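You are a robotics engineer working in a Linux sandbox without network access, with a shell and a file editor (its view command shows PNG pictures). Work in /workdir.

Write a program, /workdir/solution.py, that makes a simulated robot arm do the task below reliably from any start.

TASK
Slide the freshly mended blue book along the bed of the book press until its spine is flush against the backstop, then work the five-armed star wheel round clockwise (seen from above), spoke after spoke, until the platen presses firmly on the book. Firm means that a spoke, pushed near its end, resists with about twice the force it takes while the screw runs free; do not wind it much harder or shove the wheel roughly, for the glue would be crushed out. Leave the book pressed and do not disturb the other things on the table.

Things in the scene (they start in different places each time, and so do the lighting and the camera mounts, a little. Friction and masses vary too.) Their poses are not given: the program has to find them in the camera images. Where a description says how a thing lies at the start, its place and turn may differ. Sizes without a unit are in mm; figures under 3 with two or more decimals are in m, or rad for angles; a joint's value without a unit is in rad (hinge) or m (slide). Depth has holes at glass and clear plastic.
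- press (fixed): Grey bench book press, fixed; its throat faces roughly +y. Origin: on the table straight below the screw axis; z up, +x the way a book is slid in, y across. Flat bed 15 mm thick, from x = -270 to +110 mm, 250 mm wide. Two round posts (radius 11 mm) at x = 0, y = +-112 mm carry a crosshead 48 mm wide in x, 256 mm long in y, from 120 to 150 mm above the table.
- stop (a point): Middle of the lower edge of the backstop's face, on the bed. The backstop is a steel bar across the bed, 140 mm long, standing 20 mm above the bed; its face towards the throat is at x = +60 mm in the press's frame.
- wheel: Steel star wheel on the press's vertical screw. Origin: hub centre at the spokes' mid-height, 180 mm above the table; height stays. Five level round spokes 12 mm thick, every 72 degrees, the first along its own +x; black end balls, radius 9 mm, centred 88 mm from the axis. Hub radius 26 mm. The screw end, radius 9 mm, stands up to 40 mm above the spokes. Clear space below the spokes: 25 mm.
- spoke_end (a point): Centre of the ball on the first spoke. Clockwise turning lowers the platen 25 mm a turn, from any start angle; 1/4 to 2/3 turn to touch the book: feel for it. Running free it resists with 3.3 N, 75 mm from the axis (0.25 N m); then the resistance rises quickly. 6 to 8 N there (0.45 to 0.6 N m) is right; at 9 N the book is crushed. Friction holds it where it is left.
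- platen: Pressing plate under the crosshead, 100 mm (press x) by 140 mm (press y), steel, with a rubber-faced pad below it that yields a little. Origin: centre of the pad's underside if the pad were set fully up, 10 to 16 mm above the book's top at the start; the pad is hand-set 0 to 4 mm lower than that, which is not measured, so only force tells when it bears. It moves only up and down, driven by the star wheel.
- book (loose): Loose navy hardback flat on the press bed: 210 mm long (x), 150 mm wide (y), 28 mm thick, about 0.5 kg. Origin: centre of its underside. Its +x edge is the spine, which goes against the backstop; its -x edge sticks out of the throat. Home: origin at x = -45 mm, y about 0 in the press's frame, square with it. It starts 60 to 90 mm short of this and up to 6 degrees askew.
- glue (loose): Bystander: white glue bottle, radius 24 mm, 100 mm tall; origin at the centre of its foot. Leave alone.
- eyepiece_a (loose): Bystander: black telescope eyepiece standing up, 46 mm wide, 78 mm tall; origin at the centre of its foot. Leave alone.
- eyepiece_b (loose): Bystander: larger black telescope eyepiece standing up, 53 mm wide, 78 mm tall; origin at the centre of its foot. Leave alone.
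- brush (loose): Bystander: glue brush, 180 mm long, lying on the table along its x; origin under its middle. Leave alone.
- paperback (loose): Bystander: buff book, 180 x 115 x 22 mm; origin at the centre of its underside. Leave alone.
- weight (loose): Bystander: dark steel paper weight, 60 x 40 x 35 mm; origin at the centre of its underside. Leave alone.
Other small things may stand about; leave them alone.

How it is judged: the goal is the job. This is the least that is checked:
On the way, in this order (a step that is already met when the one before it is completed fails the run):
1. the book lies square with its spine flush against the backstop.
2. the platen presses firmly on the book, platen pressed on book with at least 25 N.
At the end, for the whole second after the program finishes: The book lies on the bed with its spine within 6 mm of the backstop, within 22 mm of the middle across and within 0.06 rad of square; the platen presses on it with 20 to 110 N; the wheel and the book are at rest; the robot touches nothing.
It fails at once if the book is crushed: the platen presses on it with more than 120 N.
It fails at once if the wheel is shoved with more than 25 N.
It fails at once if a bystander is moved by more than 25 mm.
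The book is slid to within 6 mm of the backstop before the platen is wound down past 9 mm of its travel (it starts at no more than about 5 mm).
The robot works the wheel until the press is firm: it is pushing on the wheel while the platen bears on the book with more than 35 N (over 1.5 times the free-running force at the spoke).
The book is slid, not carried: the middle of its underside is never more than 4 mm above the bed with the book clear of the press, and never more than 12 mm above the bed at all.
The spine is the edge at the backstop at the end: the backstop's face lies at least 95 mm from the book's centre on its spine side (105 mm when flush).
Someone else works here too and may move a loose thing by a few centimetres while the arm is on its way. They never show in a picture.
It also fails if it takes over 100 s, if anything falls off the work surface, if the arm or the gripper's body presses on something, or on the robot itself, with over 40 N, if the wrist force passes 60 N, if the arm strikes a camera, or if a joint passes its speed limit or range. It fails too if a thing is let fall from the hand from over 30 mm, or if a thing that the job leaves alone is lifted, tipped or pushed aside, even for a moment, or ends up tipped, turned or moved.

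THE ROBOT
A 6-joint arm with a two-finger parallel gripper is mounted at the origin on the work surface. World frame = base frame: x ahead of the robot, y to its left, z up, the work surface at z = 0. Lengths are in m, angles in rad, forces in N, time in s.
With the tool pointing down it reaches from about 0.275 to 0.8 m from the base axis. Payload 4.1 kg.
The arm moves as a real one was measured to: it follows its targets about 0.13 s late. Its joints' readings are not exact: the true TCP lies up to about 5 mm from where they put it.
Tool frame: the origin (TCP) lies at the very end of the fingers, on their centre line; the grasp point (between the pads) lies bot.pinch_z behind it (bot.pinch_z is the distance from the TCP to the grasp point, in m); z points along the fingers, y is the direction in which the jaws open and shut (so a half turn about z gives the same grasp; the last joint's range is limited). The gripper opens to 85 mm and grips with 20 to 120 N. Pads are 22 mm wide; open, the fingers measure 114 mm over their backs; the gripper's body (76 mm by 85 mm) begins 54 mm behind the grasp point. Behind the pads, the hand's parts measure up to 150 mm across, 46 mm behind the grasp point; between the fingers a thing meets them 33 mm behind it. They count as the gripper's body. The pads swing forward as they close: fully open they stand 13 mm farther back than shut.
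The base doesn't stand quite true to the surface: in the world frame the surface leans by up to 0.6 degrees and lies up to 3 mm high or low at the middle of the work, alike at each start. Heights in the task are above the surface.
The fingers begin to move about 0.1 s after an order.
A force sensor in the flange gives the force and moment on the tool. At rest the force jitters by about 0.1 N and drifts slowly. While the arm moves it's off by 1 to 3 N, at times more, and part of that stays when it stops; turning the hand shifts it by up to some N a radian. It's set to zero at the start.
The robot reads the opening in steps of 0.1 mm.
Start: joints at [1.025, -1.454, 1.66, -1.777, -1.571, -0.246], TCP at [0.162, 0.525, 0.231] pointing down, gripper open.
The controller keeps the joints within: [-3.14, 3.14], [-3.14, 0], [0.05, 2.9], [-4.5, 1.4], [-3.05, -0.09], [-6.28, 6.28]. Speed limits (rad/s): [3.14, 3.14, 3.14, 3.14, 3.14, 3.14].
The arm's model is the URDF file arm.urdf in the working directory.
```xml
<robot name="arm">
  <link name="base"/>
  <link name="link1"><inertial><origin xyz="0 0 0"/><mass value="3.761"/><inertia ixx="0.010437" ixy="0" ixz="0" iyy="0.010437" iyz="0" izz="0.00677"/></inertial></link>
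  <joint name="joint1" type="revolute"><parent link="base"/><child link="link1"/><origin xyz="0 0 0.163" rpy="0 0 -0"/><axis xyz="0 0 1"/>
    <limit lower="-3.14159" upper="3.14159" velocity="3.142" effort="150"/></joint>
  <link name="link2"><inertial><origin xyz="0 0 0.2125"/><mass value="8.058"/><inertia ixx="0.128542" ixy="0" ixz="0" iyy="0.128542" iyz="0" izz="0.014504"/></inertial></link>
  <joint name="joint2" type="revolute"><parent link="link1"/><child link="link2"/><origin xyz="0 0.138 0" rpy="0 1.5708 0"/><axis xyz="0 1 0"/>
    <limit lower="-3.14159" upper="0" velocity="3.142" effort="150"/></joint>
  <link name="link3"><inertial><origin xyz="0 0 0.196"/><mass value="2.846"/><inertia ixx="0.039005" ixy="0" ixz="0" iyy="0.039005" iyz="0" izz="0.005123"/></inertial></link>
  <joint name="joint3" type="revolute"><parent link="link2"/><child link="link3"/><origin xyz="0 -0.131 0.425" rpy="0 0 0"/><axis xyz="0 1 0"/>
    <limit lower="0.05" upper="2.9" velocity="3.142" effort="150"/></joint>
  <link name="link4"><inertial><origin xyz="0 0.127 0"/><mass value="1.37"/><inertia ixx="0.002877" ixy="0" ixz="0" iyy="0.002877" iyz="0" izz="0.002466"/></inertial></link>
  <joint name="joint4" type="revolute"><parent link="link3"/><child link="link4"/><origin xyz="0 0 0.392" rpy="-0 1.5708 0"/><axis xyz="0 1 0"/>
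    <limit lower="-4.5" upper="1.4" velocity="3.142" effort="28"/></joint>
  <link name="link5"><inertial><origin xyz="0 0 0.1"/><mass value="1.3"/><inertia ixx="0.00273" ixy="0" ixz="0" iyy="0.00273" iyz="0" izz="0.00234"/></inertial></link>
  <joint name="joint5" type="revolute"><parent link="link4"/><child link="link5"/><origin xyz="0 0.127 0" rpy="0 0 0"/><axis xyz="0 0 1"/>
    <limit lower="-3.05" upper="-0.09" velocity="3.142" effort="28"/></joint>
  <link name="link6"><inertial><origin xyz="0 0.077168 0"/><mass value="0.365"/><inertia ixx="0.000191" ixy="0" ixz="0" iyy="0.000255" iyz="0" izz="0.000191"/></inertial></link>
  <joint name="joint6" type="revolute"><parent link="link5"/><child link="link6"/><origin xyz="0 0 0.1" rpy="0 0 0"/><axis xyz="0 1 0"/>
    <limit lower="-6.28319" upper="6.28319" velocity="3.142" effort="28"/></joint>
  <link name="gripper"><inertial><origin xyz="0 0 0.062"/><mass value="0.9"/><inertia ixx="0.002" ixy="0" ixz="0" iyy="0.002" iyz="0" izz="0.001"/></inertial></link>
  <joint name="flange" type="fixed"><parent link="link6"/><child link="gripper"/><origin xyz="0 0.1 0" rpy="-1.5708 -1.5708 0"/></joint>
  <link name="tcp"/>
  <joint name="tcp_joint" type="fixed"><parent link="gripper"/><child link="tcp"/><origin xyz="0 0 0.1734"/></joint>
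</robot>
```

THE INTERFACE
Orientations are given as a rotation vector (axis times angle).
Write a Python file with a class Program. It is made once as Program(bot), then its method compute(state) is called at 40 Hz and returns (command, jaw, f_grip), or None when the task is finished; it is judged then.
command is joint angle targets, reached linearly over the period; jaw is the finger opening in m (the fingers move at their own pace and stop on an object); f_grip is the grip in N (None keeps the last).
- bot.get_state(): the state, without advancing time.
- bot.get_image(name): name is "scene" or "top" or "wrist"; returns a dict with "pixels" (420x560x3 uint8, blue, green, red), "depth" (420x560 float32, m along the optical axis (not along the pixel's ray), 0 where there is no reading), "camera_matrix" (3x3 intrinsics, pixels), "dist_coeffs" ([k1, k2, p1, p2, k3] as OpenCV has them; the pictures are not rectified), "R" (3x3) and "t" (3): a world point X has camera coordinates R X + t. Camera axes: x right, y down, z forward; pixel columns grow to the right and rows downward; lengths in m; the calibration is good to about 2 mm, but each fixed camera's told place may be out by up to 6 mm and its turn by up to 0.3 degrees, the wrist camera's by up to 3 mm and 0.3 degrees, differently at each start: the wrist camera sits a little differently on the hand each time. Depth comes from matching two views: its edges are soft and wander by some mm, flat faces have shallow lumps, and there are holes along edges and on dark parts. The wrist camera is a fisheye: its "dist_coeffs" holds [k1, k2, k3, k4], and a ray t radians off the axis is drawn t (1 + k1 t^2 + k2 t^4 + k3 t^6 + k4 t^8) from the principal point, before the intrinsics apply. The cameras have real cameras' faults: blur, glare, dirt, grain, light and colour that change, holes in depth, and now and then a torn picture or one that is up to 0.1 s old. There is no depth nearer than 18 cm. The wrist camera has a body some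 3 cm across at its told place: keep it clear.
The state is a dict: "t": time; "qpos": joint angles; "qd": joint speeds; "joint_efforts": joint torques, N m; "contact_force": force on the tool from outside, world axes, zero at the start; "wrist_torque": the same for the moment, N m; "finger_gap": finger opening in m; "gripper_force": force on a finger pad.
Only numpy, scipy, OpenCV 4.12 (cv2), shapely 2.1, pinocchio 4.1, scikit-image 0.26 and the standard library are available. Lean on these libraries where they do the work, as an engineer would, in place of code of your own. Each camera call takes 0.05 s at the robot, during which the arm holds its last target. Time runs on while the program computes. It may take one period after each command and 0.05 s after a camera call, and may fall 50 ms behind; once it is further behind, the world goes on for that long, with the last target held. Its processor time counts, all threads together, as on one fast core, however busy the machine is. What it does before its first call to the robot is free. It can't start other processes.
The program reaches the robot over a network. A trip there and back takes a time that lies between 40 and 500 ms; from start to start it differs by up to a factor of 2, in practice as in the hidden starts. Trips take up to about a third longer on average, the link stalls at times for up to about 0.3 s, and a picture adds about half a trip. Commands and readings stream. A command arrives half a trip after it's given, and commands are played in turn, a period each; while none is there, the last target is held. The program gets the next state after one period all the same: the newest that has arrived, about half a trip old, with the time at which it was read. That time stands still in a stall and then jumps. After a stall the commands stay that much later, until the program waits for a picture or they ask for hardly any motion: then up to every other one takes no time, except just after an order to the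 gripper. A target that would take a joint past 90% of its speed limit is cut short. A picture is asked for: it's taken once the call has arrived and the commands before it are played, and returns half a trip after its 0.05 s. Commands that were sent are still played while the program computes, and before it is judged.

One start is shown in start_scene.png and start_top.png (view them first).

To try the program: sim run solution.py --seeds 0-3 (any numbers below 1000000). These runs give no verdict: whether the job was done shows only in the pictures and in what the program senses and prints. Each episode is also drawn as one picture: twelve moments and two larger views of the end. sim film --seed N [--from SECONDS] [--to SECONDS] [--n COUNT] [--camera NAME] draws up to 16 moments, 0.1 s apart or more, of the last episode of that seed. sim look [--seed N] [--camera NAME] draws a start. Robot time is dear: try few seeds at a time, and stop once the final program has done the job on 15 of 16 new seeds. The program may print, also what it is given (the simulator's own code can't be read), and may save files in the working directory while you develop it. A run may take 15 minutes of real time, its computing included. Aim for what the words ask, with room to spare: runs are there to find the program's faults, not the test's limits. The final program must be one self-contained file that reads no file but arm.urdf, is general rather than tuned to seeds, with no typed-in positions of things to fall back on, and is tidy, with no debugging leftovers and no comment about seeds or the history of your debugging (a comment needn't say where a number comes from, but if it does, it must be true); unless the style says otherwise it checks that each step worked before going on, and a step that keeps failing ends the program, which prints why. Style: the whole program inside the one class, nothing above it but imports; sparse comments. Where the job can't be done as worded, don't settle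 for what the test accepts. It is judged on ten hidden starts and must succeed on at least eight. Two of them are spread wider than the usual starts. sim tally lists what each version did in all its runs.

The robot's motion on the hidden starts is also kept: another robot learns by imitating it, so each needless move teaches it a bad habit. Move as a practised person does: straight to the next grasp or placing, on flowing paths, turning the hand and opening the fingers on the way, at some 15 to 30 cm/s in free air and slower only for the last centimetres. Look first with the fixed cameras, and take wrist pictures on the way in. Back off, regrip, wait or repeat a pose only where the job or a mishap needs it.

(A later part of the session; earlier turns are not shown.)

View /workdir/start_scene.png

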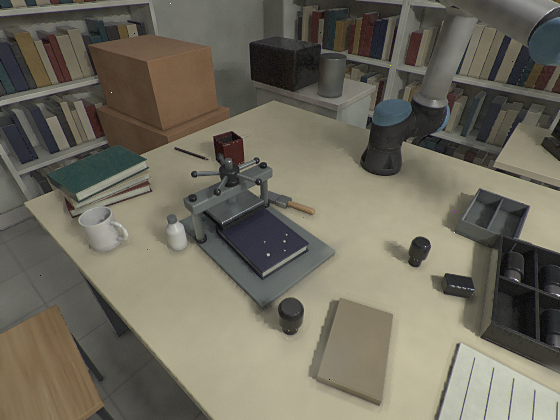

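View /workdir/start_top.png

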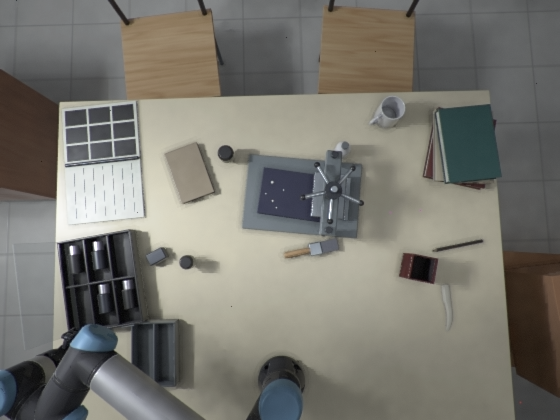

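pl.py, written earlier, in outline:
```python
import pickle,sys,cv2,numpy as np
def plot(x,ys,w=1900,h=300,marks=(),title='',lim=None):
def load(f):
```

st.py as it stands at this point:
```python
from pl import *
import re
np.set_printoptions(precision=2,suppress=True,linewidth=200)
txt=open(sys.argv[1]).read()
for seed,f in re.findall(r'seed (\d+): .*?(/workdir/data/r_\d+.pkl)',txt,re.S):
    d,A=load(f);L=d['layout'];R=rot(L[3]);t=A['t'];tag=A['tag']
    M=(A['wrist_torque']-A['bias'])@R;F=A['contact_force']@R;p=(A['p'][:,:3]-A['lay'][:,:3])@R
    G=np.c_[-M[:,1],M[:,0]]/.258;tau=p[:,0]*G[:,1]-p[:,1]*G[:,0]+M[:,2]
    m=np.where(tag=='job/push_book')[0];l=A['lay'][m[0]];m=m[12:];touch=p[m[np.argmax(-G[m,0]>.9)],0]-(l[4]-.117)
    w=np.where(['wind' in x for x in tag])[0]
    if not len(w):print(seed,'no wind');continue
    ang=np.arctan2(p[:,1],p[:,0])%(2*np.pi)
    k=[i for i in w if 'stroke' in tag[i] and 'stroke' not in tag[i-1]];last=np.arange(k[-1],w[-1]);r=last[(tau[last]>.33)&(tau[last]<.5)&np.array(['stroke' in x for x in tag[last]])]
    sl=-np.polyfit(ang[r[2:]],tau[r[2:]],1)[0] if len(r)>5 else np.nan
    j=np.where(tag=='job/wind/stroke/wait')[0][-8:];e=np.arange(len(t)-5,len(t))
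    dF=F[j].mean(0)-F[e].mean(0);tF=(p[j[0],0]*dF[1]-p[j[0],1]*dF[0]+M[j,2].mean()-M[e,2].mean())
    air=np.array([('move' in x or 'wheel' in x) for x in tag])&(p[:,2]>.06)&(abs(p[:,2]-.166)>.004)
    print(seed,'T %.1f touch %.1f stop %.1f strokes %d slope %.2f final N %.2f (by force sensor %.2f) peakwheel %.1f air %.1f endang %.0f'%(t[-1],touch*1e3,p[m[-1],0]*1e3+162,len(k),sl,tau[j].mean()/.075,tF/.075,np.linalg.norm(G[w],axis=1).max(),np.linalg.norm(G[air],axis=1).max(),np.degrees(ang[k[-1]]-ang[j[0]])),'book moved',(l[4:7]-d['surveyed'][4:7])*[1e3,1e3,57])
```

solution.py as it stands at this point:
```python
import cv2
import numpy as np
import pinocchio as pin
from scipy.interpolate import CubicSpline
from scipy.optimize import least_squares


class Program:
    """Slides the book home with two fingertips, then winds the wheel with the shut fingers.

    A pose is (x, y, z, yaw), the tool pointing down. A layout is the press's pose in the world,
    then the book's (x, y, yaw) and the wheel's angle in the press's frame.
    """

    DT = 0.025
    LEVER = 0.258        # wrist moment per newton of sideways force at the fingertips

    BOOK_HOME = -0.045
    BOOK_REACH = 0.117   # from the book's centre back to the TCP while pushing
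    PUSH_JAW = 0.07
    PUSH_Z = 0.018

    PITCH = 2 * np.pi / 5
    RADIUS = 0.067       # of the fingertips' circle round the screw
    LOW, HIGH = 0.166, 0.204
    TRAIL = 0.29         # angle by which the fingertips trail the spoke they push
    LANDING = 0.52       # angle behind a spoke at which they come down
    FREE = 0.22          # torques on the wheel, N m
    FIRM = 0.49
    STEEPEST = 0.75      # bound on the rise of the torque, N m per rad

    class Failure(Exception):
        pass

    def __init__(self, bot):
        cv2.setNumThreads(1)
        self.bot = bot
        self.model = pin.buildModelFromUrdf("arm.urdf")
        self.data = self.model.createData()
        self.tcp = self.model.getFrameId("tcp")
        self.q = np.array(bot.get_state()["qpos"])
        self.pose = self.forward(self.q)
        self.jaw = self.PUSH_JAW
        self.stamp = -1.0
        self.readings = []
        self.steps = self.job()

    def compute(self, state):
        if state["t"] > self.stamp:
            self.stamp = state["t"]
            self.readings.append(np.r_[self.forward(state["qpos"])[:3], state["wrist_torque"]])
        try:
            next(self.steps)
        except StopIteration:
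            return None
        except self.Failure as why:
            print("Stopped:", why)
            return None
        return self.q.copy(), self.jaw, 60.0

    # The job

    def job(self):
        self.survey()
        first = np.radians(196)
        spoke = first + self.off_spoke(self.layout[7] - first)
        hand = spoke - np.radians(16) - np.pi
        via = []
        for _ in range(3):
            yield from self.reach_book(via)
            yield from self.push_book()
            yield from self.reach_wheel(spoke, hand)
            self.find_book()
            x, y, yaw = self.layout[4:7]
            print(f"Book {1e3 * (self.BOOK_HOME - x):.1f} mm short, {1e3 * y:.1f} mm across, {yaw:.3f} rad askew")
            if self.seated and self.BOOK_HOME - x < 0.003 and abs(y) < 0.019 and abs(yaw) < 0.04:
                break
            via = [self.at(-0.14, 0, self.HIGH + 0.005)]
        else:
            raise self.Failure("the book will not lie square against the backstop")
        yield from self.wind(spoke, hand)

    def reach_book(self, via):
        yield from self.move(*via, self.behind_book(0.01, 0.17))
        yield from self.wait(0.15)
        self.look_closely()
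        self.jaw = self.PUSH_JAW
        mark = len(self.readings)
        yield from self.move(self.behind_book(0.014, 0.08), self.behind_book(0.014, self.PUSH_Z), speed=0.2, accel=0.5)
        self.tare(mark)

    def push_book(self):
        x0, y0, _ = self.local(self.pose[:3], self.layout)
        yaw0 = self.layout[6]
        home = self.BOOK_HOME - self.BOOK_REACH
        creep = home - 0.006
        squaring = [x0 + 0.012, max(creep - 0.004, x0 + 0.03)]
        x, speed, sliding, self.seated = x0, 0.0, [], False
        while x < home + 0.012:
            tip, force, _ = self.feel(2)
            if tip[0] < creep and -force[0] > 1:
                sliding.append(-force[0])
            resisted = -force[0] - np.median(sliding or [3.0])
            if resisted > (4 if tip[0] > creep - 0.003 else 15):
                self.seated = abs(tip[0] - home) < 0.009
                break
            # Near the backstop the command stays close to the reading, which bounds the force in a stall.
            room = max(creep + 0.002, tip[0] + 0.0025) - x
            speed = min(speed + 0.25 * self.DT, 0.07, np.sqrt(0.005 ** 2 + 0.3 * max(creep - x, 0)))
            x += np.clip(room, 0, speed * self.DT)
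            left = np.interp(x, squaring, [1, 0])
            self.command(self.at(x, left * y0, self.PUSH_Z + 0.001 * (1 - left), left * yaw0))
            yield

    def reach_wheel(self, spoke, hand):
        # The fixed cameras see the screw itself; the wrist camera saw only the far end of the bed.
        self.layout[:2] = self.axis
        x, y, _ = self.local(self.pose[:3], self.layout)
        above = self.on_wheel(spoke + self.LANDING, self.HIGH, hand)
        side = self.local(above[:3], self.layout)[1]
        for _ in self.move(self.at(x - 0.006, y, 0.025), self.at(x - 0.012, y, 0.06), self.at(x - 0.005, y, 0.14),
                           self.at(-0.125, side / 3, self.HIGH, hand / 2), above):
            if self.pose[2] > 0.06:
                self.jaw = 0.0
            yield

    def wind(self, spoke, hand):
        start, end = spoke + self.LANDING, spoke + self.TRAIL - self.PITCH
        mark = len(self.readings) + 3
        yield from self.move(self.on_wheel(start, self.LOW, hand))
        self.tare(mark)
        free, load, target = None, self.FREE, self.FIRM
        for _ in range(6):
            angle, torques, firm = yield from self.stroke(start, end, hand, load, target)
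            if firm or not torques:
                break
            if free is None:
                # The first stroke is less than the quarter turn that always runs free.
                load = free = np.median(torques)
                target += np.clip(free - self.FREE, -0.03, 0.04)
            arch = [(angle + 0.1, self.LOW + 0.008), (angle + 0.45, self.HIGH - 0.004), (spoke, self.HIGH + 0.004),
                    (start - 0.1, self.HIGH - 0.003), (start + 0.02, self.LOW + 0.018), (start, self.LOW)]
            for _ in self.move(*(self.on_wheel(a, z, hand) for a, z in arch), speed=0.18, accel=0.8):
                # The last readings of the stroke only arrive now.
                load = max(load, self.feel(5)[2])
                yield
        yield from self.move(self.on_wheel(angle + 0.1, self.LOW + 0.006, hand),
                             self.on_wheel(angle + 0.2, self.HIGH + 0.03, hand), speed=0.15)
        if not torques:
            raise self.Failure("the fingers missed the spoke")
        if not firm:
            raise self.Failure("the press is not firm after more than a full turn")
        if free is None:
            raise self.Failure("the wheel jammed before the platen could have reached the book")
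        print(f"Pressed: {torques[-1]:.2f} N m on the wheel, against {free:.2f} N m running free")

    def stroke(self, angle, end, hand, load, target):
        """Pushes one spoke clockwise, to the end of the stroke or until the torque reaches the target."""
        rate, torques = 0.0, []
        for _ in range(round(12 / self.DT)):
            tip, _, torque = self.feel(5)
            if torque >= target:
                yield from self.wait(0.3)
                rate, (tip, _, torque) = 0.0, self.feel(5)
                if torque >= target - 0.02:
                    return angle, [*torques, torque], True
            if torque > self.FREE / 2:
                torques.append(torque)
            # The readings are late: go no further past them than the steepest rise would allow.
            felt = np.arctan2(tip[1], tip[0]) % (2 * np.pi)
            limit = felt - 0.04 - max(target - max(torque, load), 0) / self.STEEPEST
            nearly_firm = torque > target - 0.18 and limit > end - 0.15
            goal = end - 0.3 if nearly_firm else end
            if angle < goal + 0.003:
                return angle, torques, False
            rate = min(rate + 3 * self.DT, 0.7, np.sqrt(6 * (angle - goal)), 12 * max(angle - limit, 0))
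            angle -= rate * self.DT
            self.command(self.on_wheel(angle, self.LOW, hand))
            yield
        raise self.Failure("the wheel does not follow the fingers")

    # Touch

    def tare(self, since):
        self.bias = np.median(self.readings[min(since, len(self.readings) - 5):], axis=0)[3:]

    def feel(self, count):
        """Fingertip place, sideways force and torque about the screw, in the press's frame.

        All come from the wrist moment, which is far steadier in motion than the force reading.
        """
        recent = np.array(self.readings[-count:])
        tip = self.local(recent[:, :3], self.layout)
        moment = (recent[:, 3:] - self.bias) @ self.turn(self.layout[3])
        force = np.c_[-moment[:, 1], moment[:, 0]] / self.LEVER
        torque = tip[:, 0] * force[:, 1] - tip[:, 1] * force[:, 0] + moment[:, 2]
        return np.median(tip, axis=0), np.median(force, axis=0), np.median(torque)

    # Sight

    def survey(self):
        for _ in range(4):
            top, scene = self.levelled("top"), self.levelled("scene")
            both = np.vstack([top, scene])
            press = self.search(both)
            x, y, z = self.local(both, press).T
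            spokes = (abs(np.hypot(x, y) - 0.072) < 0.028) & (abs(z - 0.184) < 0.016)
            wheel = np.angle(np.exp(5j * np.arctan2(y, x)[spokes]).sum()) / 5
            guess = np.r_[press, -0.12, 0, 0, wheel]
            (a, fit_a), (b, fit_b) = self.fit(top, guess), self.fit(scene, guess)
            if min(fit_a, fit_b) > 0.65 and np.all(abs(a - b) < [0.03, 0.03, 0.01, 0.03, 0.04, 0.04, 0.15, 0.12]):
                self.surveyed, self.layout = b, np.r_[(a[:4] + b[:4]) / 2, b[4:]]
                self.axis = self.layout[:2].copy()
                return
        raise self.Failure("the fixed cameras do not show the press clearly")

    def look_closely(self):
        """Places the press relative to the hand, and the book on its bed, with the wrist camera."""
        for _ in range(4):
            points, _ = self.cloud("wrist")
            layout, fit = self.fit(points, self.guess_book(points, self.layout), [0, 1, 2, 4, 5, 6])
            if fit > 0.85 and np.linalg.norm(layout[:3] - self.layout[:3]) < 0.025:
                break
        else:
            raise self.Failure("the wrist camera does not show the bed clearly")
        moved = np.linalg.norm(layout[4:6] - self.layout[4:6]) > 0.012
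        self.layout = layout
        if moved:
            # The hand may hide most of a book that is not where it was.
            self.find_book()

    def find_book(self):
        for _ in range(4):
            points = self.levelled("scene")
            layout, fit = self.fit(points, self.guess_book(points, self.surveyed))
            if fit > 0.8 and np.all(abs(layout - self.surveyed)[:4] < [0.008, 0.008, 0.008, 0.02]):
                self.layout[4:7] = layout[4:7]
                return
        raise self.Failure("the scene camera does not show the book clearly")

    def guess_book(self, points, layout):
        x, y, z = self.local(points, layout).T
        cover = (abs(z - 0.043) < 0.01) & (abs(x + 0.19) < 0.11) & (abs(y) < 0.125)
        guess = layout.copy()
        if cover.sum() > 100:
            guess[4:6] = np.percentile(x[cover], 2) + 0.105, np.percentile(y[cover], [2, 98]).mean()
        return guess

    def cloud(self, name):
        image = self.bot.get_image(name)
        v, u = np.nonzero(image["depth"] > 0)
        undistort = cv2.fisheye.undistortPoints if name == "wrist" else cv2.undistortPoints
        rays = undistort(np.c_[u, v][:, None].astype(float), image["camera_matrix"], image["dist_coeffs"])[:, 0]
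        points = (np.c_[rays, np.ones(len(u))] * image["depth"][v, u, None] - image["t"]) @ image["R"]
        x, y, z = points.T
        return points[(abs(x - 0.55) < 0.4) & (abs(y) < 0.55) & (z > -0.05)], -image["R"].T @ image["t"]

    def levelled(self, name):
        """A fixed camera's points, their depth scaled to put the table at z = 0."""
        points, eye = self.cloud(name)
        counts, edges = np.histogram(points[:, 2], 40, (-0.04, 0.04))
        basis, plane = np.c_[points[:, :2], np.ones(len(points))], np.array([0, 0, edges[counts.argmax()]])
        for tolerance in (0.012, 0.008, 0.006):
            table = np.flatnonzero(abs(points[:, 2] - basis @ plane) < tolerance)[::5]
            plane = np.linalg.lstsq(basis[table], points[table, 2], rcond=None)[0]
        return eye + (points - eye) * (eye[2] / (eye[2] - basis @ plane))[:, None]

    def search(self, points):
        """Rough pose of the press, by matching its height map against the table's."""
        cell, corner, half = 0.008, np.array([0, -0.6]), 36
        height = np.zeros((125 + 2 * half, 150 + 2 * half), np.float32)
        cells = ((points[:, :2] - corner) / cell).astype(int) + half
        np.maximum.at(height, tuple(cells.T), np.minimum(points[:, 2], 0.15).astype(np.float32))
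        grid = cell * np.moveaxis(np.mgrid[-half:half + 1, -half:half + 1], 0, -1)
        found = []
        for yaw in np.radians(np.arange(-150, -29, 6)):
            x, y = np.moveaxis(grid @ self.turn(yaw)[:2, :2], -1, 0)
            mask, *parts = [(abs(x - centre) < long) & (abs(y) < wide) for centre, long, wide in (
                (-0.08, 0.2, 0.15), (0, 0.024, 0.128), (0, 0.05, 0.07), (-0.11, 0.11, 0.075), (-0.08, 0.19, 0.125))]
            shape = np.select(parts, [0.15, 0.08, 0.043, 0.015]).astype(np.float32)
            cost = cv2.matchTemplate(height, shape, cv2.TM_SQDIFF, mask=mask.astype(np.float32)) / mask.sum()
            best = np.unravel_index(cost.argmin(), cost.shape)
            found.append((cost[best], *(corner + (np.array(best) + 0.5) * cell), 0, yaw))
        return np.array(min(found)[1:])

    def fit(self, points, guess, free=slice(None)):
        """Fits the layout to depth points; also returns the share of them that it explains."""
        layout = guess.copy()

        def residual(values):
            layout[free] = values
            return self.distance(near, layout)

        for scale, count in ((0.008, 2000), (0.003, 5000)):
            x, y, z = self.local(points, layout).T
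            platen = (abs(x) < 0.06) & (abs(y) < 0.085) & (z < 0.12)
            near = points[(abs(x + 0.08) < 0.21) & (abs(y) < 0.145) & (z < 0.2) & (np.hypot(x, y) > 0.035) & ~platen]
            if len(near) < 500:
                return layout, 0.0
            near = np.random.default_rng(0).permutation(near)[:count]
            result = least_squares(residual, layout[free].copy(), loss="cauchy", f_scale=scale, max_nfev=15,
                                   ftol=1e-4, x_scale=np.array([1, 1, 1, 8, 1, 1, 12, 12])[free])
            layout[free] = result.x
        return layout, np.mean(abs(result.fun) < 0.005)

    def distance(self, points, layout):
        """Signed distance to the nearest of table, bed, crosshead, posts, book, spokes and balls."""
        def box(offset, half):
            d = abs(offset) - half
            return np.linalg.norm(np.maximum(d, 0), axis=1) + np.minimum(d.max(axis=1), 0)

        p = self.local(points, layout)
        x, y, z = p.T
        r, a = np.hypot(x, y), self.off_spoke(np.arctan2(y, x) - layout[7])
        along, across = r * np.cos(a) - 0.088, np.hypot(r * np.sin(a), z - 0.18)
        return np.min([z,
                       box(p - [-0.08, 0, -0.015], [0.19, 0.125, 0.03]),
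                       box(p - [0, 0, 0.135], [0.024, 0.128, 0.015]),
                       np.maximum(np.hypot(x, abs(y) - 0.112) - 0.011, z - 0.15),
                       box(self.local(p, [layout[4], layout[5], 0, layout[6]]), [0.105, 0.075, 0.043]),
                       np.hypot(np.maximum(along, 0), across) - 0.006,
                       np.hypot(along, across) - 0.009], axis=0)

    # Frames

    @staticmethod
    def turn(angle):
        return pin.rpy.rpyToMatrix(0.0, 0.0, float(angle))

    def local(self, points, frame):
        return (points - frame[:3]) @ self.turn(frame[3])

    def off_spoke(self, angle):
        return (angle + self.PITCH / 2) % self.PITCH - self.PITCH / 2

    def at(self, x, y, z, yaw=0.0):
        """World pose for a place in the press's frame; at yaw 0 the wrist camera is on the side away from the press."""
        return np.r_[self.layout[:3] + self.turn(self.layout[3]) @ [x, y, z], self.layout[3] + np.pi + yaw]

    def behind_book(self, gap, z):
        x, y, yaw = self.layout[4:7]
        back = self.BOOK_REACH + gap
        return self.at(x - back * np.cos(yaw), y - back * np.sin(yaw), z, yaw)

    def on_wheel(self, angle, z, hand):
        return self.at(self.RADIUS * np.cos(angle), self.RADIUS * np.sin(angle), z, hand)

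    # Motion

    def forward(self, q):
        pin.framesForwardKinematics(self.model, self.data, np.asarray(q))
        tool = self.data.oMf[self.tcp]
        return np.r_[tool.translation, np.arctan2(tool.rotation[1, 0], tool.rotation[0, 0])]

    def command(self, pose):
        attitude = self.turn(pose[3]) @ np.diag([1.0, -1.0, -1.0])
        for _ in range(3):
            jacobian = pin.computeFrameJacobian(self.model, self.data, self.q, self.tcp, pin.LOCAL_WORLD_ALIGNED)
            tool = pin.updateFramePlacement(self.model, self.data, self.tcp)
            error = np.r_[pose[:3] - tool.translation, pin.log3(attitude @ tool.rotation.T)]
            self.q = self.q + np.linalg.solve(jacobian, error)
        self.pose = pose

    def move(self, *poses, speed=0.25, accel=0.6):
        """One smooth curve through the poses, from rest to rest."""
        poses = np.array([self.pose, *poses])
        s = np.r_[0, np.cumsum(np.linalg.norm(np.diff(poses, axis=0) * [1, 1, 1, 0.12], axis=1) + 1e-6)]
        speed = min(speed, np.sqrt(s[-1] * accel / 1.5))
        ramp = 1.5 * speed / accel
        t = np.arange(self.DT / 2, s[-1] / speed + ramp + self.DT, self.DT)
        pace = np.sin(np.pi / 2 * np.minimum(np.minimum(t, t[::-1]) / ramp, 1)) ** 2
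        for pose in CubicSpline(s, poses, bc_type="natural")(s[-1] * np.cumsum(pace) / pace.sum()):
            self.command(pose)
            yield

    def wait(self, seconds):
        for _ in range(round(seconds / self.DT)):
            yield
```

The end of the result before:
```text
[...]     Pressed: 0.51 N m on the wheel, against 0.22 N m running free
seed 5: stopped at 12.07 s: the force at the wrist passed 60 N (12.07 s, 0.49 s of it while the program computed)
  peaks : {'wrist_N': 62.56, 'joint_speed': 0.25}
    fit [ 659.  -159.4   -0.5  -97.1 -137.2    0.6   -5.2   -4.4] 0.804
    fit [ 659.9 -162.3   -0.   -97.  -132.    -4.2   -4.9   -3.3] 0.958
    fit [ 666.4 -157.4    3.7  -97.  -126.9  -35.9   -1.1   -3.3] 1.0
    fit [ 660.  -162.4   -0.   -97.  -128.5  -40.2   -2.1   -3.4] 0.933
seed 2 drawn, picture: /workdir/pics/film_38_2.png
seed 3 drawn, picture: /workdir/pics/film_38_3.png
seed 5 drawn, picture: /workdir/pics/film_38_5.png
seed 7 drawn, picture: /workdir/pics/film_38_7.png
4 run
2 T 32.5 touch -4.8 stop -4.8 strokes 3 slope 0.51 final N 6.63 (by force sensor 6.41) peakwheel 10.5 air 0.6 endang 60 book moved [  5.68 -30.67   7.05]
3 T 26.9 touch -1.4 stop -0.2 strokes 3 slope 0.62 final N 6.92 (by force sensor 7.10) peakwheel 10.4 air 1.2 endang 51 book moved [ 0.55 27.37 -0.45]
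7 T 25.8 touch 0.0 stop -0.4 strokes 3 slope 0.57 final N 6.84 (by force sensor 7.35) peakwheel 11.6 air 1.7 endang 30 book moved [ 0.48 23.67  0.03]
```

```bash
cd /workdir; python - <<'E'
s=open('solution.py').read()
a=s.index("    def reach_book(");b=s.index("        mark = len(self.readings)\n        yield from self.move(self.behind_book(0.014, 0.08)")
s=s[:a]+'''    def reach_book(self, via):
        for _ in range(3):
            self.jaw = self.PUSH_JAW
            yield from self.move(*via, self.behind_book(0.01, 0.17))
            yield from self.wait(0.15)
            self.look_closely()
            _, y, yaw = self.layout[4:7]
            if abs(y) < 0.021 and abs(y + 0.105 * yaw) < 0.026:
                break
            via = yield from self.nudge_book()
        else:
            raise self.Failure("the book will not line up with the throat")
'''+s[b:]
s=s.replace('''    def push_book(self):''','''    def nudge_book(self):
        """Pushes a book that would catch on a post back to the middle of the bed; returns the way out."""
        centre, y, yaw = self.layout[4:7]
        x, side = min(centre, -0.125), np.sign(y + 0.05 * yaw)
        touch, shift = y + (x - centre) * yaw + side * 0.086, y + 0.05 * yaw
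        self.jaw = 0.0
        yield from self.move(self.at(x - 0.01, touch + side * 0.016, 0.1), self.at(x, touch + side * 0.016, 0.06),
                             self.at(x, touch + side * 0.016, 0.028), speed=0.2)
        yield from self.move(self.at(x, touch - shift, 0.028), speed=0.04)
        self.layout[5] -= shift
        yield from self.move(self.at(x - 0.005, touch - shift + side * 0.012, 0.06))
        return [self.at(x - 0.04, touch - shift, 0.12)]

    def push_book(self):''')
open('solution.py','w').write(s)
E
cat solution.py wrap.txt shove.txt > shove.py; sim run shove.py --seeds 2,5,3 > log4.txt; grep -v -e printed -e /data/ log4.txt | sed 's/(forces.*limit)//'; python st.py log4.txt
cat > df.py <<'E'
from pl import *
import re
txt=''.join(open(f).read() for f in sys.argv[1:]);o=[]
for seed,f in re.findall(r'seed (\d+): .*?(/workdir/data/r_\d+.pkl)',txt,re.S):
    d,A=load(f);S=[im for n,im in d['ims'] if n=='scene'];a,b=S[0]['depth'],S[-1]['depth']
    im=S[-1]['pixels'].copy();ok=(a>0)&(b>0)&(a<1.4)
    for m,c in((ok&(a-b>.012),(0,0,255)),(ok&(b-a>.012),(0,255,0))):im[cv2.morphologyEx(m.astype(np.uint8),cv2.MORPH_OPEN,np.ones((3,3)))>0]=c
    im=im[100:,60:540].copy();cv2.putText(im,seed,(5,25),0,1,(255,0,0),2);o.append(im)
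while len(o)%4:o.append(o[0]*0)
cv2.imwrite('t.png',np.vstack([np.hstack(o[i:i+4]) for i in range(0,len(o),4)]))
E
python df.py log1.txt log2.txt log3.txt
```

View /workdir/t.png

```text
seed 2: ran (34.25 s, 0.56 s of it while the program computed)
  peaks : {'wrist_N': 15.71, 'joint_speed': 0.25}
    fit [ 532.4 -175.9    0.2 -103.3 -118.2    5.4   -3.9  -19.1] 0.805
    fit [ 525.4 -171.    -0.5 -103.3 -113.4   -1.2   -5.8  -19.7] 0.954
    fit [ 532.  -180.3    5.1 -103.3 -108.5  -29.3    1.8  -19.7] 1.0
    fit [ 525.4 -171.3   -0.3 -103.1 -107.8  -31.8    1.2  -19.6] 0.941
    fit [ 533.5 -180.5    5.1 -103.3 -105.9    4.2   -0.2  -19.7] 0.999
    fit [ 525.2 -171.1   -0.3 -103.3  -42.1    1.3    0.7  -19.8] 0.959
    Book -2.9 mm short, 1.3 mm across, 0.012 rad askew
    Pressed: 0.49 N m on the wheel, against 0.21 N m running free
seed 5: ran (35.48 s, 0.63 s of it while the program computed)
  peaks : {'wrist_N': 11.36, 'joint_speed': 0.25}
    fit [ 659.  -159.4   -0.5  -97.1 -137.2    0.6   -5.2   -4.4] 0.804
    fit [ 659.9 -162.3   -0.   -97.  -132.    -4.2   -4.9   -3.3] 0.958
    fit [ 666.4 -157.4    3.7  -97.  -126.9  -35.9   -1.1   -3.3] 1.0
    fit [ 660.  -162.4   -0.   -97.  -128.5  -40.2   -2.1   -3.4] 0.933
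    fit [ 666.6 -157.3    3.6  -97.  -128.8    8.6   -0.7   -3.3] 1.0
    fit [ 659.7 -162.2   -0.1  -96.9  -42.5   -1.7   -0.4   -3.5] 0.965
    Book -2.5 mm short, -1.7 mm across, -0.007 rad askew
    Pressed: 0.53 N m on the wheel, against 0.24 N m running free
seed 3: ran (33.59 s, 0.36 s of it while the program computed)
  peaks : {'wrist_N': 17.99, 'joint_speed': 0.33}
    fit [ 569.6 -241.9    0.1  -88.  -132.1   -3.5   -4.7   19.7] 0.808
    fit [ 566.6 -237.8    0.1  -87.9 -129.7   -4.5   -3.2   19.2] 0.955
    fit [ 573.6 -237.5    7.3  -87.9 -130.    25.3   -2.8   19.2] 0.999
    fit [ 566.8 -237.3   -0.   -87.9 -129.1   22.7   -3.5   20. ] 0.941
    fit [ 573.3 -237.4    7.3  -87.9 -129.6    4.9   -3.3   19.2] 1.0
    fit [ 566.8 -237.4   -0.1  -87.7  -42.3   -3.6   -0.4   19.7] 0.962
    Book -2.7 mm short, -3.6 mm across, -0.006 rad askew
    Pressed: 0.53 N m on the wheel, against 0.24 N m running free
seed 2 drawn, picture: /workdir/pics/film_41_2.png
seed 3 drawn, picture: /workdir/pics/film_41_3.png
seed 5 drawn, picture: /workdir/pics/film_41_5.png
3 run
2 T 32.5 touch 3.2 stop -2.1 strokes 3 slope 0.56 final N 6.52 (by force sensor 6.49) peakwheel 10.0 air 0.7 endang 59 book moved [7.56 5.4  5.57]
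5 T 33.8 touch 0.6 stop 2.1 strokes 3 slope 0.59 final N 7.01 (by force sensor 7.41) peakwheel 10.6 air 1.7 endang 51 book moved [ 3.18 12.82  4.21]
3 T 31.9 touch 0.1 stop -0.2 strokes 3 slope 0.60 final N 7.02 (by force sensor 7.47) peakwheel 10.5 air 0.9 endang 56 book moved [ 0.12  9.44 -0.09]
```

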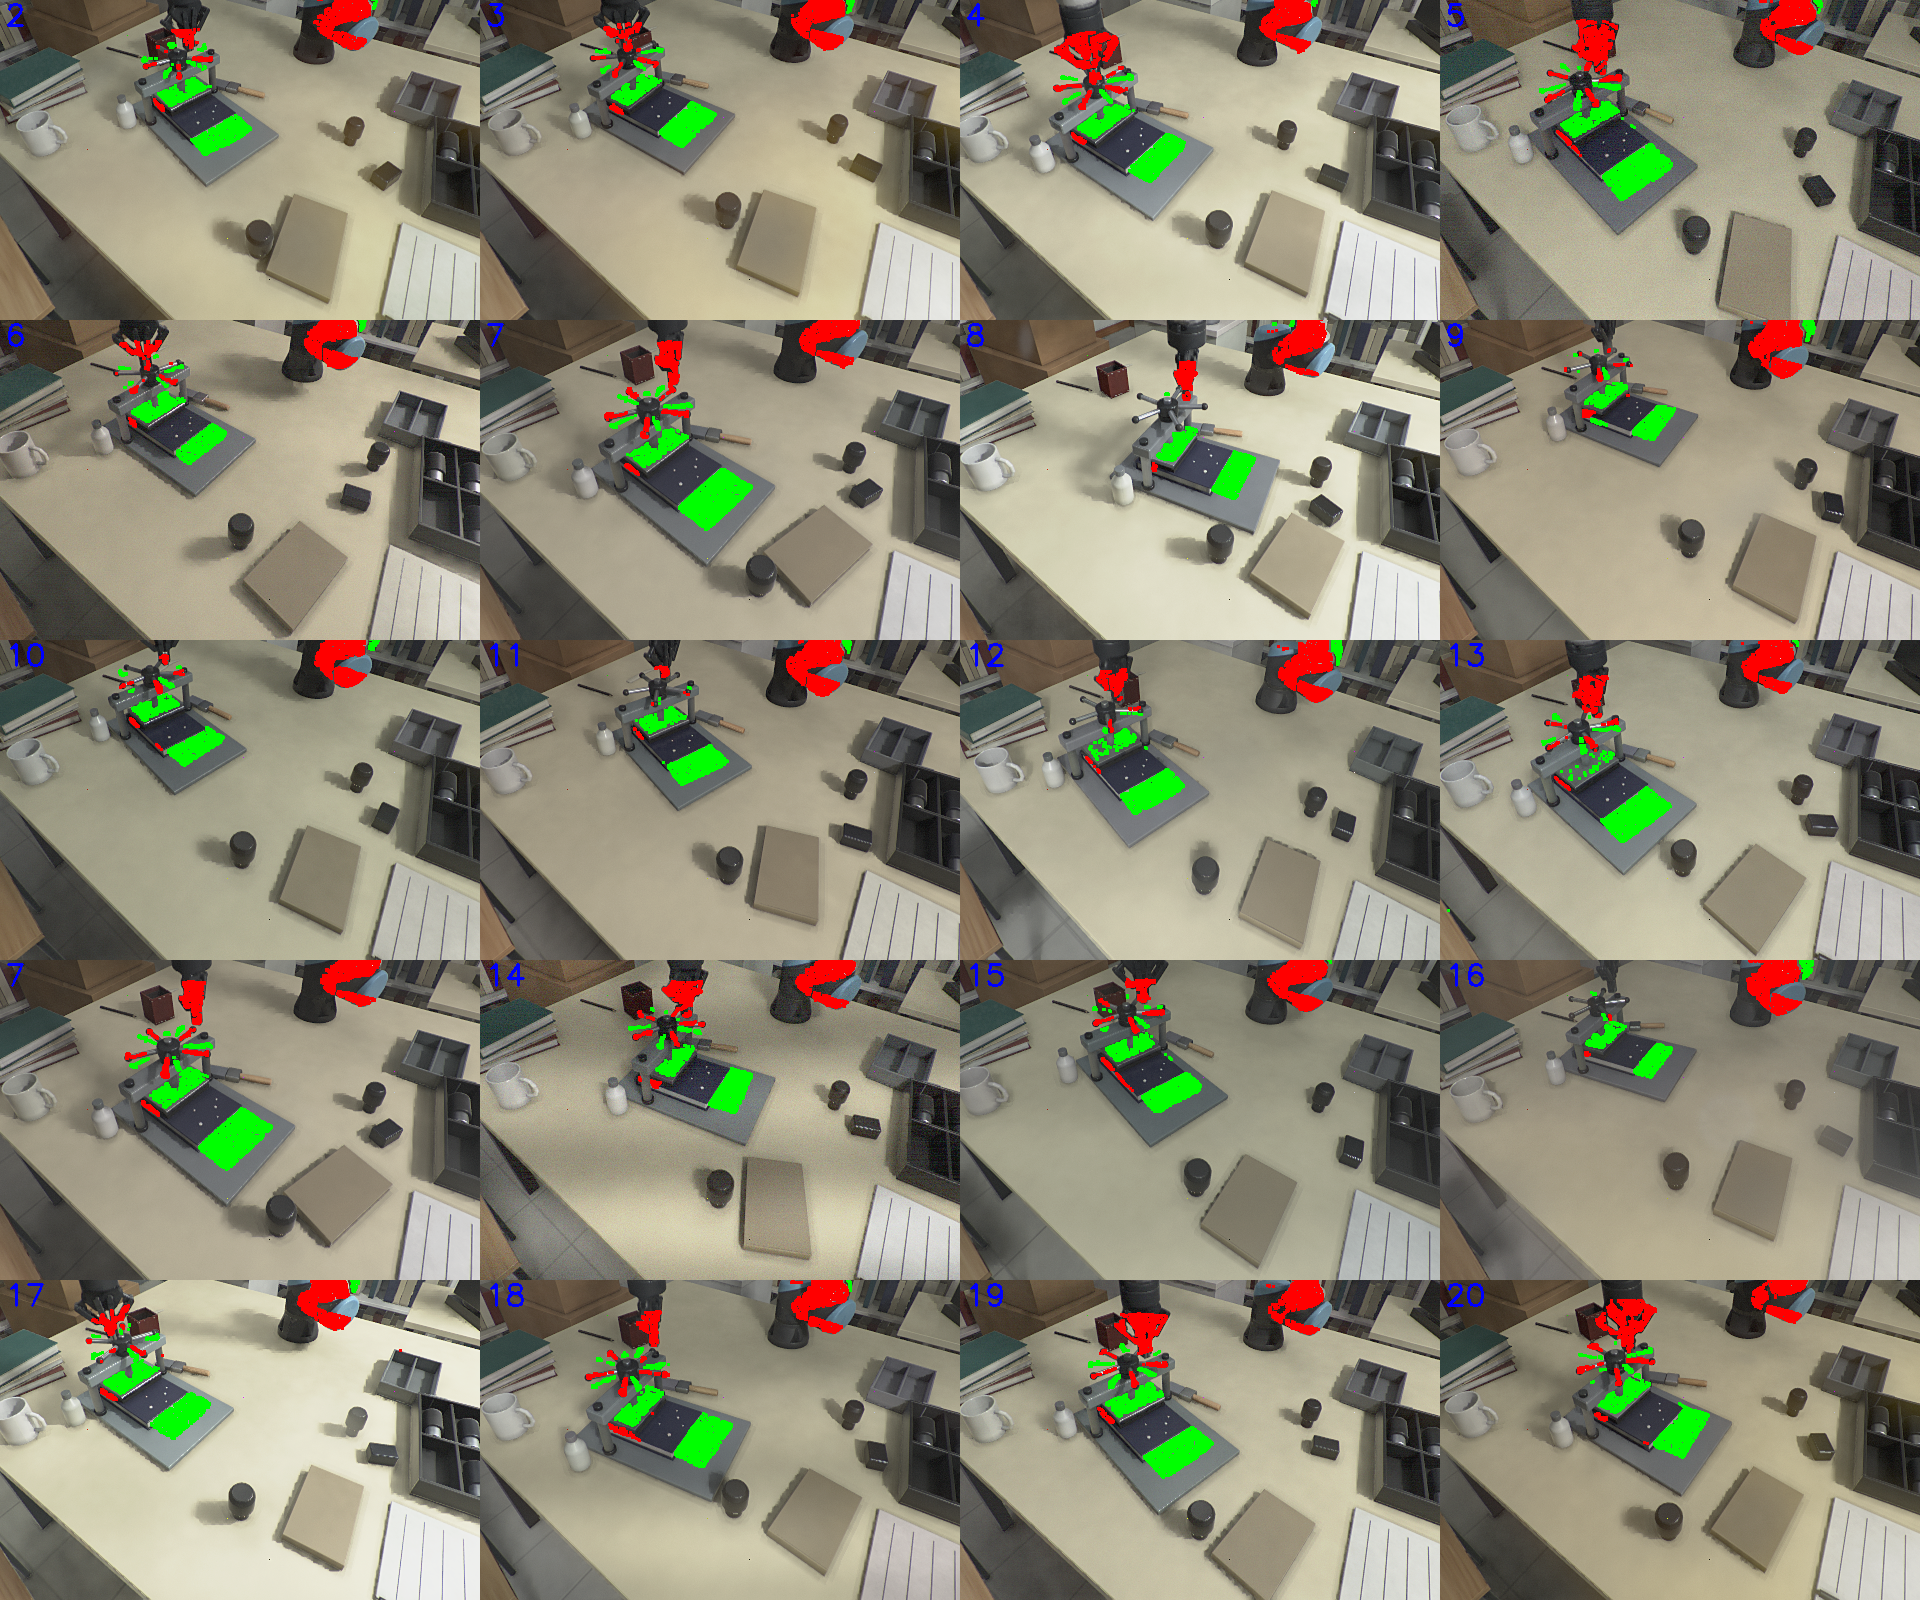

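```bash
cd /workdir; python - <<'E'
s=open('solution.py').read()
s=s.replace("(abs(x + 0.19) < 0.11) & (abs(y) < 0.125)","(x > -0.268) & (x < -0.08) & (abs(y) < 0.122)")
s=s.replace('''        x, side = min(centre, -0.125), np.sign(y + 0.05 * yaw)
        touch, shift = y + (x - centre) * yaw + side * 0.086, y + 0.05 * yaw
''','''        x, shift = min(centre, -0.125), y + 0.05 * yaw
        side = np.sign(shift)
        touch = y + (x - centre) * yaw + side * 0.086
''')
s=s.replace('''print(f"Book {1e3 * (self.BOOK_HOME - x):.1f} mm short, {1e3 * y:.1f} mm across, {yaw:.3f} rad askew")''','''print(f"Book seen {1e3 * (x - self.BOOK_HOME):+.1f} mm along, {1e3 * y:+.1f} mm across "
                  f"and {yaw:+.3f} rad from home")''')
s=s.replace("        self.readings = []\n","        self.readings = []\n        self.layout = self.surveyed = self.axis = self.bias = None\n        self.seated = False\n")
open('solution.py','w').write(s)
E
sed -n 1,200p solution.py; sim run solution.py --seeds 100-107 | sed 's/(forces.*limit)//' | grep -v printed
```

```text
import cv2
import numpy as np
import pinocchio as pin
from scipy.interpolate import CubicSpline
from scipy.optimize import least_squares


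class Program:
    """Slides the book home with two fingertips, then winds the wheel with the shut fingers.

    A pose is (x, y, z, yaw), the tool pointing down. A layout is the press's pose in the world,
    then the book's (x, y, yaw) and the wheel's angle in the press's frame.
    """

    DT = 0.025
    LEVER = 0.258        # wrist moment per newton of sideways force at the fingertips

    BOOK_HOME = -0.045
    BOOK_REACH = 0.117   # from the book's centre back to the TCP while pushing
    PUSH_JAW = 0.07
    PUSH_Z = 0.018

    PITCH = 2 * np.pi / 5
    RADIUS = 0.067       # of the fingertips' circle round the screw
    LOW, HIGH = 0.166, 0.204
    TRAIL = 0.29         # angle by which the fingertips trail the spoke they push
    LANDING = 0.52       # angle behind a spoke at which they come down
    FREE = 0.22          # torques on the wheel, N m
    FIRM = 0.49
    STEEPEST = 0.75      # bound on the rise of the torque, N m per rad

    class Failure(Exception):
        pass

    def __init__(self, bot):
        cv2.setNumThreads(1)
        self.bot = bot
        self.model = pin.buildModelFromUrdf("arm.urdf")
        self.data = self.model.createData()
        self.tcp = self.model.getFrameId("tcp")
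        self.q = np.array(bot.get_state()["qpos"])
        self.pose = self.forward(self.q)
        self.jaw = self.PUSH_JAW
        self.stamp = -1.0
        self.readings = []
        self.layout = self.surveyed = self.axis = self.bias = None
        self.seated = False
        self.steps = self.job()

    def compute(self, state):
        if state["t"] > self.stamp:
            self.stamp = state["t"]
            self.readings.append(np.r_[self.forward(state["qpos"])[:3], state["wrist_torque"]])
        try:
            next(self.steps)
        except StopIteration:
            return None
        except self.Failure as why:
            print("Stopped:", why)
            return None
        return self.q.copy(), self.jaw, 60.0

    # The job

    def job(self):
        self.survey()
        first = np.radians(196)
        spoke = first + self.off_spoke(self.layout[7] - first)
        hand = spoke - np.radians(16) - np.pi
        via = []
        for _ in range(3):
            yield from self.reach_book(via)
            yield from self.push_book()
            yield from self.reach_wheel(spoke, hand)
            self.find_book()
            x, y, yaw = self.layout[4:7]
            print(f"Book seen {1e3 * (x - self.BOOK_HOME):+.1f} mm along, {1e3 * y:+.1f} mm across "
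                  f"and {yaw:+.3f} rad from home")
            if self.seated and self.BOOK_HOME - x < 0.003 and abs(y) < 0.019 and abs(yaw) < 0.04:
                break
            via = [self.at(-0.14, 0, self.HIGH + 0.005)]
        else:
            raise self.Failure("the book will not lie square against the backstop")
        yield from self.wind(spoke, hand)

    def reach_book(self, via):
        for _ in range(3):
            self.jaw = self.PUSH_JAW
            yield from self.move(*via, self.behind_book(0.01, 0.17))
            yield from self.wait(0.15)
            self.look_closely()
            _, y, yaw = self.layout[4:7]
            if abs(y) < 0.021 and abs(y + 0.105 * yaw) < 0.026:
                break
            via = yield from self.nudge_book()
        else:
            raise self.Failure("the book will not line up with the throat")
        mark = len(self.readings)
        yield from self.move(self.behind_book(0.014, 0.08), self.behind_book(0.014, self.PUSH_Z), speed=0.2, accel=0.5)
        self.tare(mark)

    def nudge_book(self):
        """Pushes a book that would catch on a post back to the middle of the bed; returns the way out."""
        centre, y, yaw = self.layout[4:7]
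        x, shift = min(centre, -0.125), y + 0.05 * yaw
        side = np.sign(shift)
        touch = y + (x - centre) * yaw + side * 0.086
        self.jaw = 0.0
        yield from self.move(self.at(x - 0.01, touch + side * 0.016, 0.1), self.at(x, touch + side * 0.016, 0.06),
                             self.at(x, touch + side * 0.016, 0.028), speed=0.2)
        yield from self.move(self.at(x, touch - shift, 0.028), speed=0.04)
        self.layout[5] -= shift
        yield from self.move(self.at(x - 0.005, touch - shift + side * 0.012, 0.06))
        return [self.at(x - 0.04, touch - shift, 0.12)]

    def push_book(self):
        x0, y0, _ = self.local(self.pose[:3], self.layout)
        yaw0 = self.layout[6]
        home = self.BOOK_HOME - self.BOOK_REACH
        creep = home - 0.006
        squaring = [x0 + 0.012, max(creep - 0.004, x0 + 0.03)]
        x, speed, sliding, self.seated = x0, 0.0, [], False
        while x < home + 0.012:
            tip, force, _ = self.feel(2)
            if tip[0] < creep and -force[0] > 1:
                sliding.append(-force[0])
            resisted = -force[0] - np.median(sliding or [3.0])
            if resisted > (4 if tip[0] > creep - 0.003 else 15):
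                self.seated = abs(tip[0] - home) < 0.009
                break
            # Near the backstop the command stays close to the reading, which bounds the force in a stall.
            room = max(creep + 0.002, tip[0] + 0.0025) - x
            speed = min(speed + 0.25 * self.DT, 0.07, np.sqrt(0.005 ** 2 + 0.3 * max(creep - x, 0)))
            x += np.clip(room, 0, speed * self.DT)
            left = np.interp(x, squaring, [1, 0])
            self.command(self.at(x, left * y0, self.PUSH_Z + 0.001 * (1 - left), left * yaw0))
            yield

    def reach_wheel(self, spoke, hand):
        # The fixed cameras see the screw itself; the wrist camera saw only the far end of the bed.
        self.layout[:2] = self.axis
        x, y, _ = self.local(self.pose[:3], self.layout)
        above = self.on_wheel(spoke + self.LANDING, self.HIGH, hand)
        side = self.local(above[:3], self.layout)[1]
        for _ in self.move(self.at(x - 0.006, y, 0.025), self.at(x - 0.012, y, 0.06), self.at(x - 0.005, y, 0.14),
                           self.at(-0.125, side / 3, self.HIGH, hand / 2), above):
            if self.pose[2] > 0.06:
                self.jaw = 0.0
            yield

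    def wind(self, spoke, hand):
        start, end = spoke + self.LANDING, spoke + self.TRAIL - self.PITCH
        mark = len(self.readings) + 3
        yield from self.move(self.on_wheel(start, self.LOW, hand))
        self.tare(mark)
        free, load, target = None, self.FREE, self.FIRM
        for _ in range(6):
            angle, torques, firm = yield from self.stroke(start, end, hand, load, target)
            if firm or not torques:
                break
            if free is None:
                # The first stroke is less than the quarter turn that always runs free.
                load = free = np.median(torques)
                target += np.clip(free - self.FREE, -0.03, 0.04)
            arch = [(angle + 0.1, self.LOW + 0.008), (angle + 0.45, self.HIGH - 0.004), (spoke, self.HIGH + 0.004),
                    (start - 0.1, self.HIGH - 0.003), (start + 0.02, self.LOW + 0.018), (start, self.LOW)]
            for _ in self.move(*(self.on_wheel(a, z, hand) for a, z in arch), speed=0.18, accel=0.8):
                # The last readings of the stroke only arrive now.
                load = max(load, self.feel(5)[2])
                yield
        yield from self.move(self.on_wheel(angle + 0.1, self.LOW + 0.006, hand),
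                             self.on_wheel(angle + 0.2, self.HIGH + 0.03, hand), speed=0.15)
        if not torques:
            raise self.Failure("the fingers missed the spoke")
        if not firm:
            raise self.Failure("the press is not firm after more than a full turn")
        if free is None:
            raise self.Failure("the wheel jammed before the platen could have reached the book")
        print(f"Pressed: {torques[-1]:.2f} N m on the wheel, against {free:.2f} N m running free")

    def stroke(self, angle, end, hand, load, target):
        """Pushes one spoke clockwise, to the end of the stroke or until the torque reaches the target."""
        rate, torques = 0.0, []
        for _ in range(round(12 / self.DT)):
            tip, _, torque = self.feel(5)
            if torque >= target:
                yield from self.wait(0.3)
                rate, (tip, _, torque) = 0.0, self.feel(5)
                if torque >= target - 0.02:
                    return angle, [*torques, torque], True
            if torque > self.FREE / 2:
                torques.append(torque)
            # The readings are late: go no further past them than the steepest rise would allow.
            felt = np.arctan2(tip[1], tip[0]) % (2 * np.pi)
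            limit = felt - 0.04 - max(target - max(torque, load), 0) / self.STEEPEST
            nearly_firm = torque > target - 0.18 and limit > end - 0.15
            goal = end - 0.3 if nearly_firm else end
            if angle < goal + 0.003:
                return angle, torques, False
            rate = min(rate + 3 * self.DT, 0.7, np.sqrt(6 * (angle - goal)), 12 * max(angle - limit, 0))
seed 100: ran (22.14 s, 0.41 s of it while the program computed)
  peaks : {'wrist_N': 16.26, 'joint_speed': 0.29}
    Book seen +2.6 mm along, -3.3 mm across and -0.001 rad from home
    Pressed: 0.56 N m on the wheel, against 0.24 N m running free
seed 101: ran (22.57 s, 0.26 s of it while the program computed)
  peaks : {'wrist_N': 13.04, 'joint_speed': 0.3}
    Book seen +2.4 mm along, -3.4 mm across and -0.006 rad from home
    Pressed: 0.55 N m on the wheel, against 0.25 N m running free
seed 102: ran (22.71 s, 0.29 s of it while the program computed)
  peaks : {'wrist_N': 21.97, 'joint_speed': 0.28}
    Book seen +2.7 mm along, -2.1 mm across and -0.013 rad from home
    Pressed: 0.51 N m on the wheel, against 0.23 N m running free
seed 103: ran (22.93 s, 0.52 s of it while the program computed)
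  peaks : {'wrist_N': 23.08, 'joint_speed': 0.28}
    Book seen +3.0 mm along, -0.9 mm across and +0.002 rad from home
    Pressed: 0.51 N m on the wheel, against 0.22 N m running free
seed 104: ran (22.84 s, 0.47 s of it while the program computed)
  peaks : {'wrist_N': 14.85, 'joint_speed': 0.19}
    Book seen +2.6 mm along, -3.3 mm across and -0.007 rad from home
    Pressed: 0.51 N m on the wheel, against 0.22 N m running free
seed 105: ran (5.37 s, 2.04 s of it while the program computed)
  peaks : {'wrist_N': 0.02, 'joint_speed': 0.0}
    Stopped: the fixed cameras do not show the press clearly
seed 106: ran (26.56 s, 0.34 s of it while the program computed)
  peaks : {'wrist_N': 13.76, 'joint_speed': 0.2}
    Book seen +2.7 mm along, -2.1 mm across and -0.004 rad from home
    Pressed: 0.53 N m on the wheel, against 0.24 N m running free
seed 107: ran (23.72 s, 0.43 s of it while the program computed)
  peaks : {'wrist_N': 16.22, 'joint_speed': 0.23}
    Book seen +2.2 mm along, -2.4 mm across and -0.018 rad from home
    Pressed: 0.50 N m on the wheel, against 0.22 N m running free
seed 100 drawn, picture: /workdir/pics/film_49_100.png
seed 101 drawn, picture: /workdir/pics/film_49_101.png
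seed 102 drawn, picture: /workdir/pics/film_49_102.png
seed 103 drawn, picture: /workdir/pics/film_49_103.png
seed 104 drawn, picture: /workdir/pics/film_49_104.png
seed 106 drawn, picture: /workdir/pics/film_49_106.png
seed 107 drawn, picture: /workdir/pics/film_49_107.png
8 run
```

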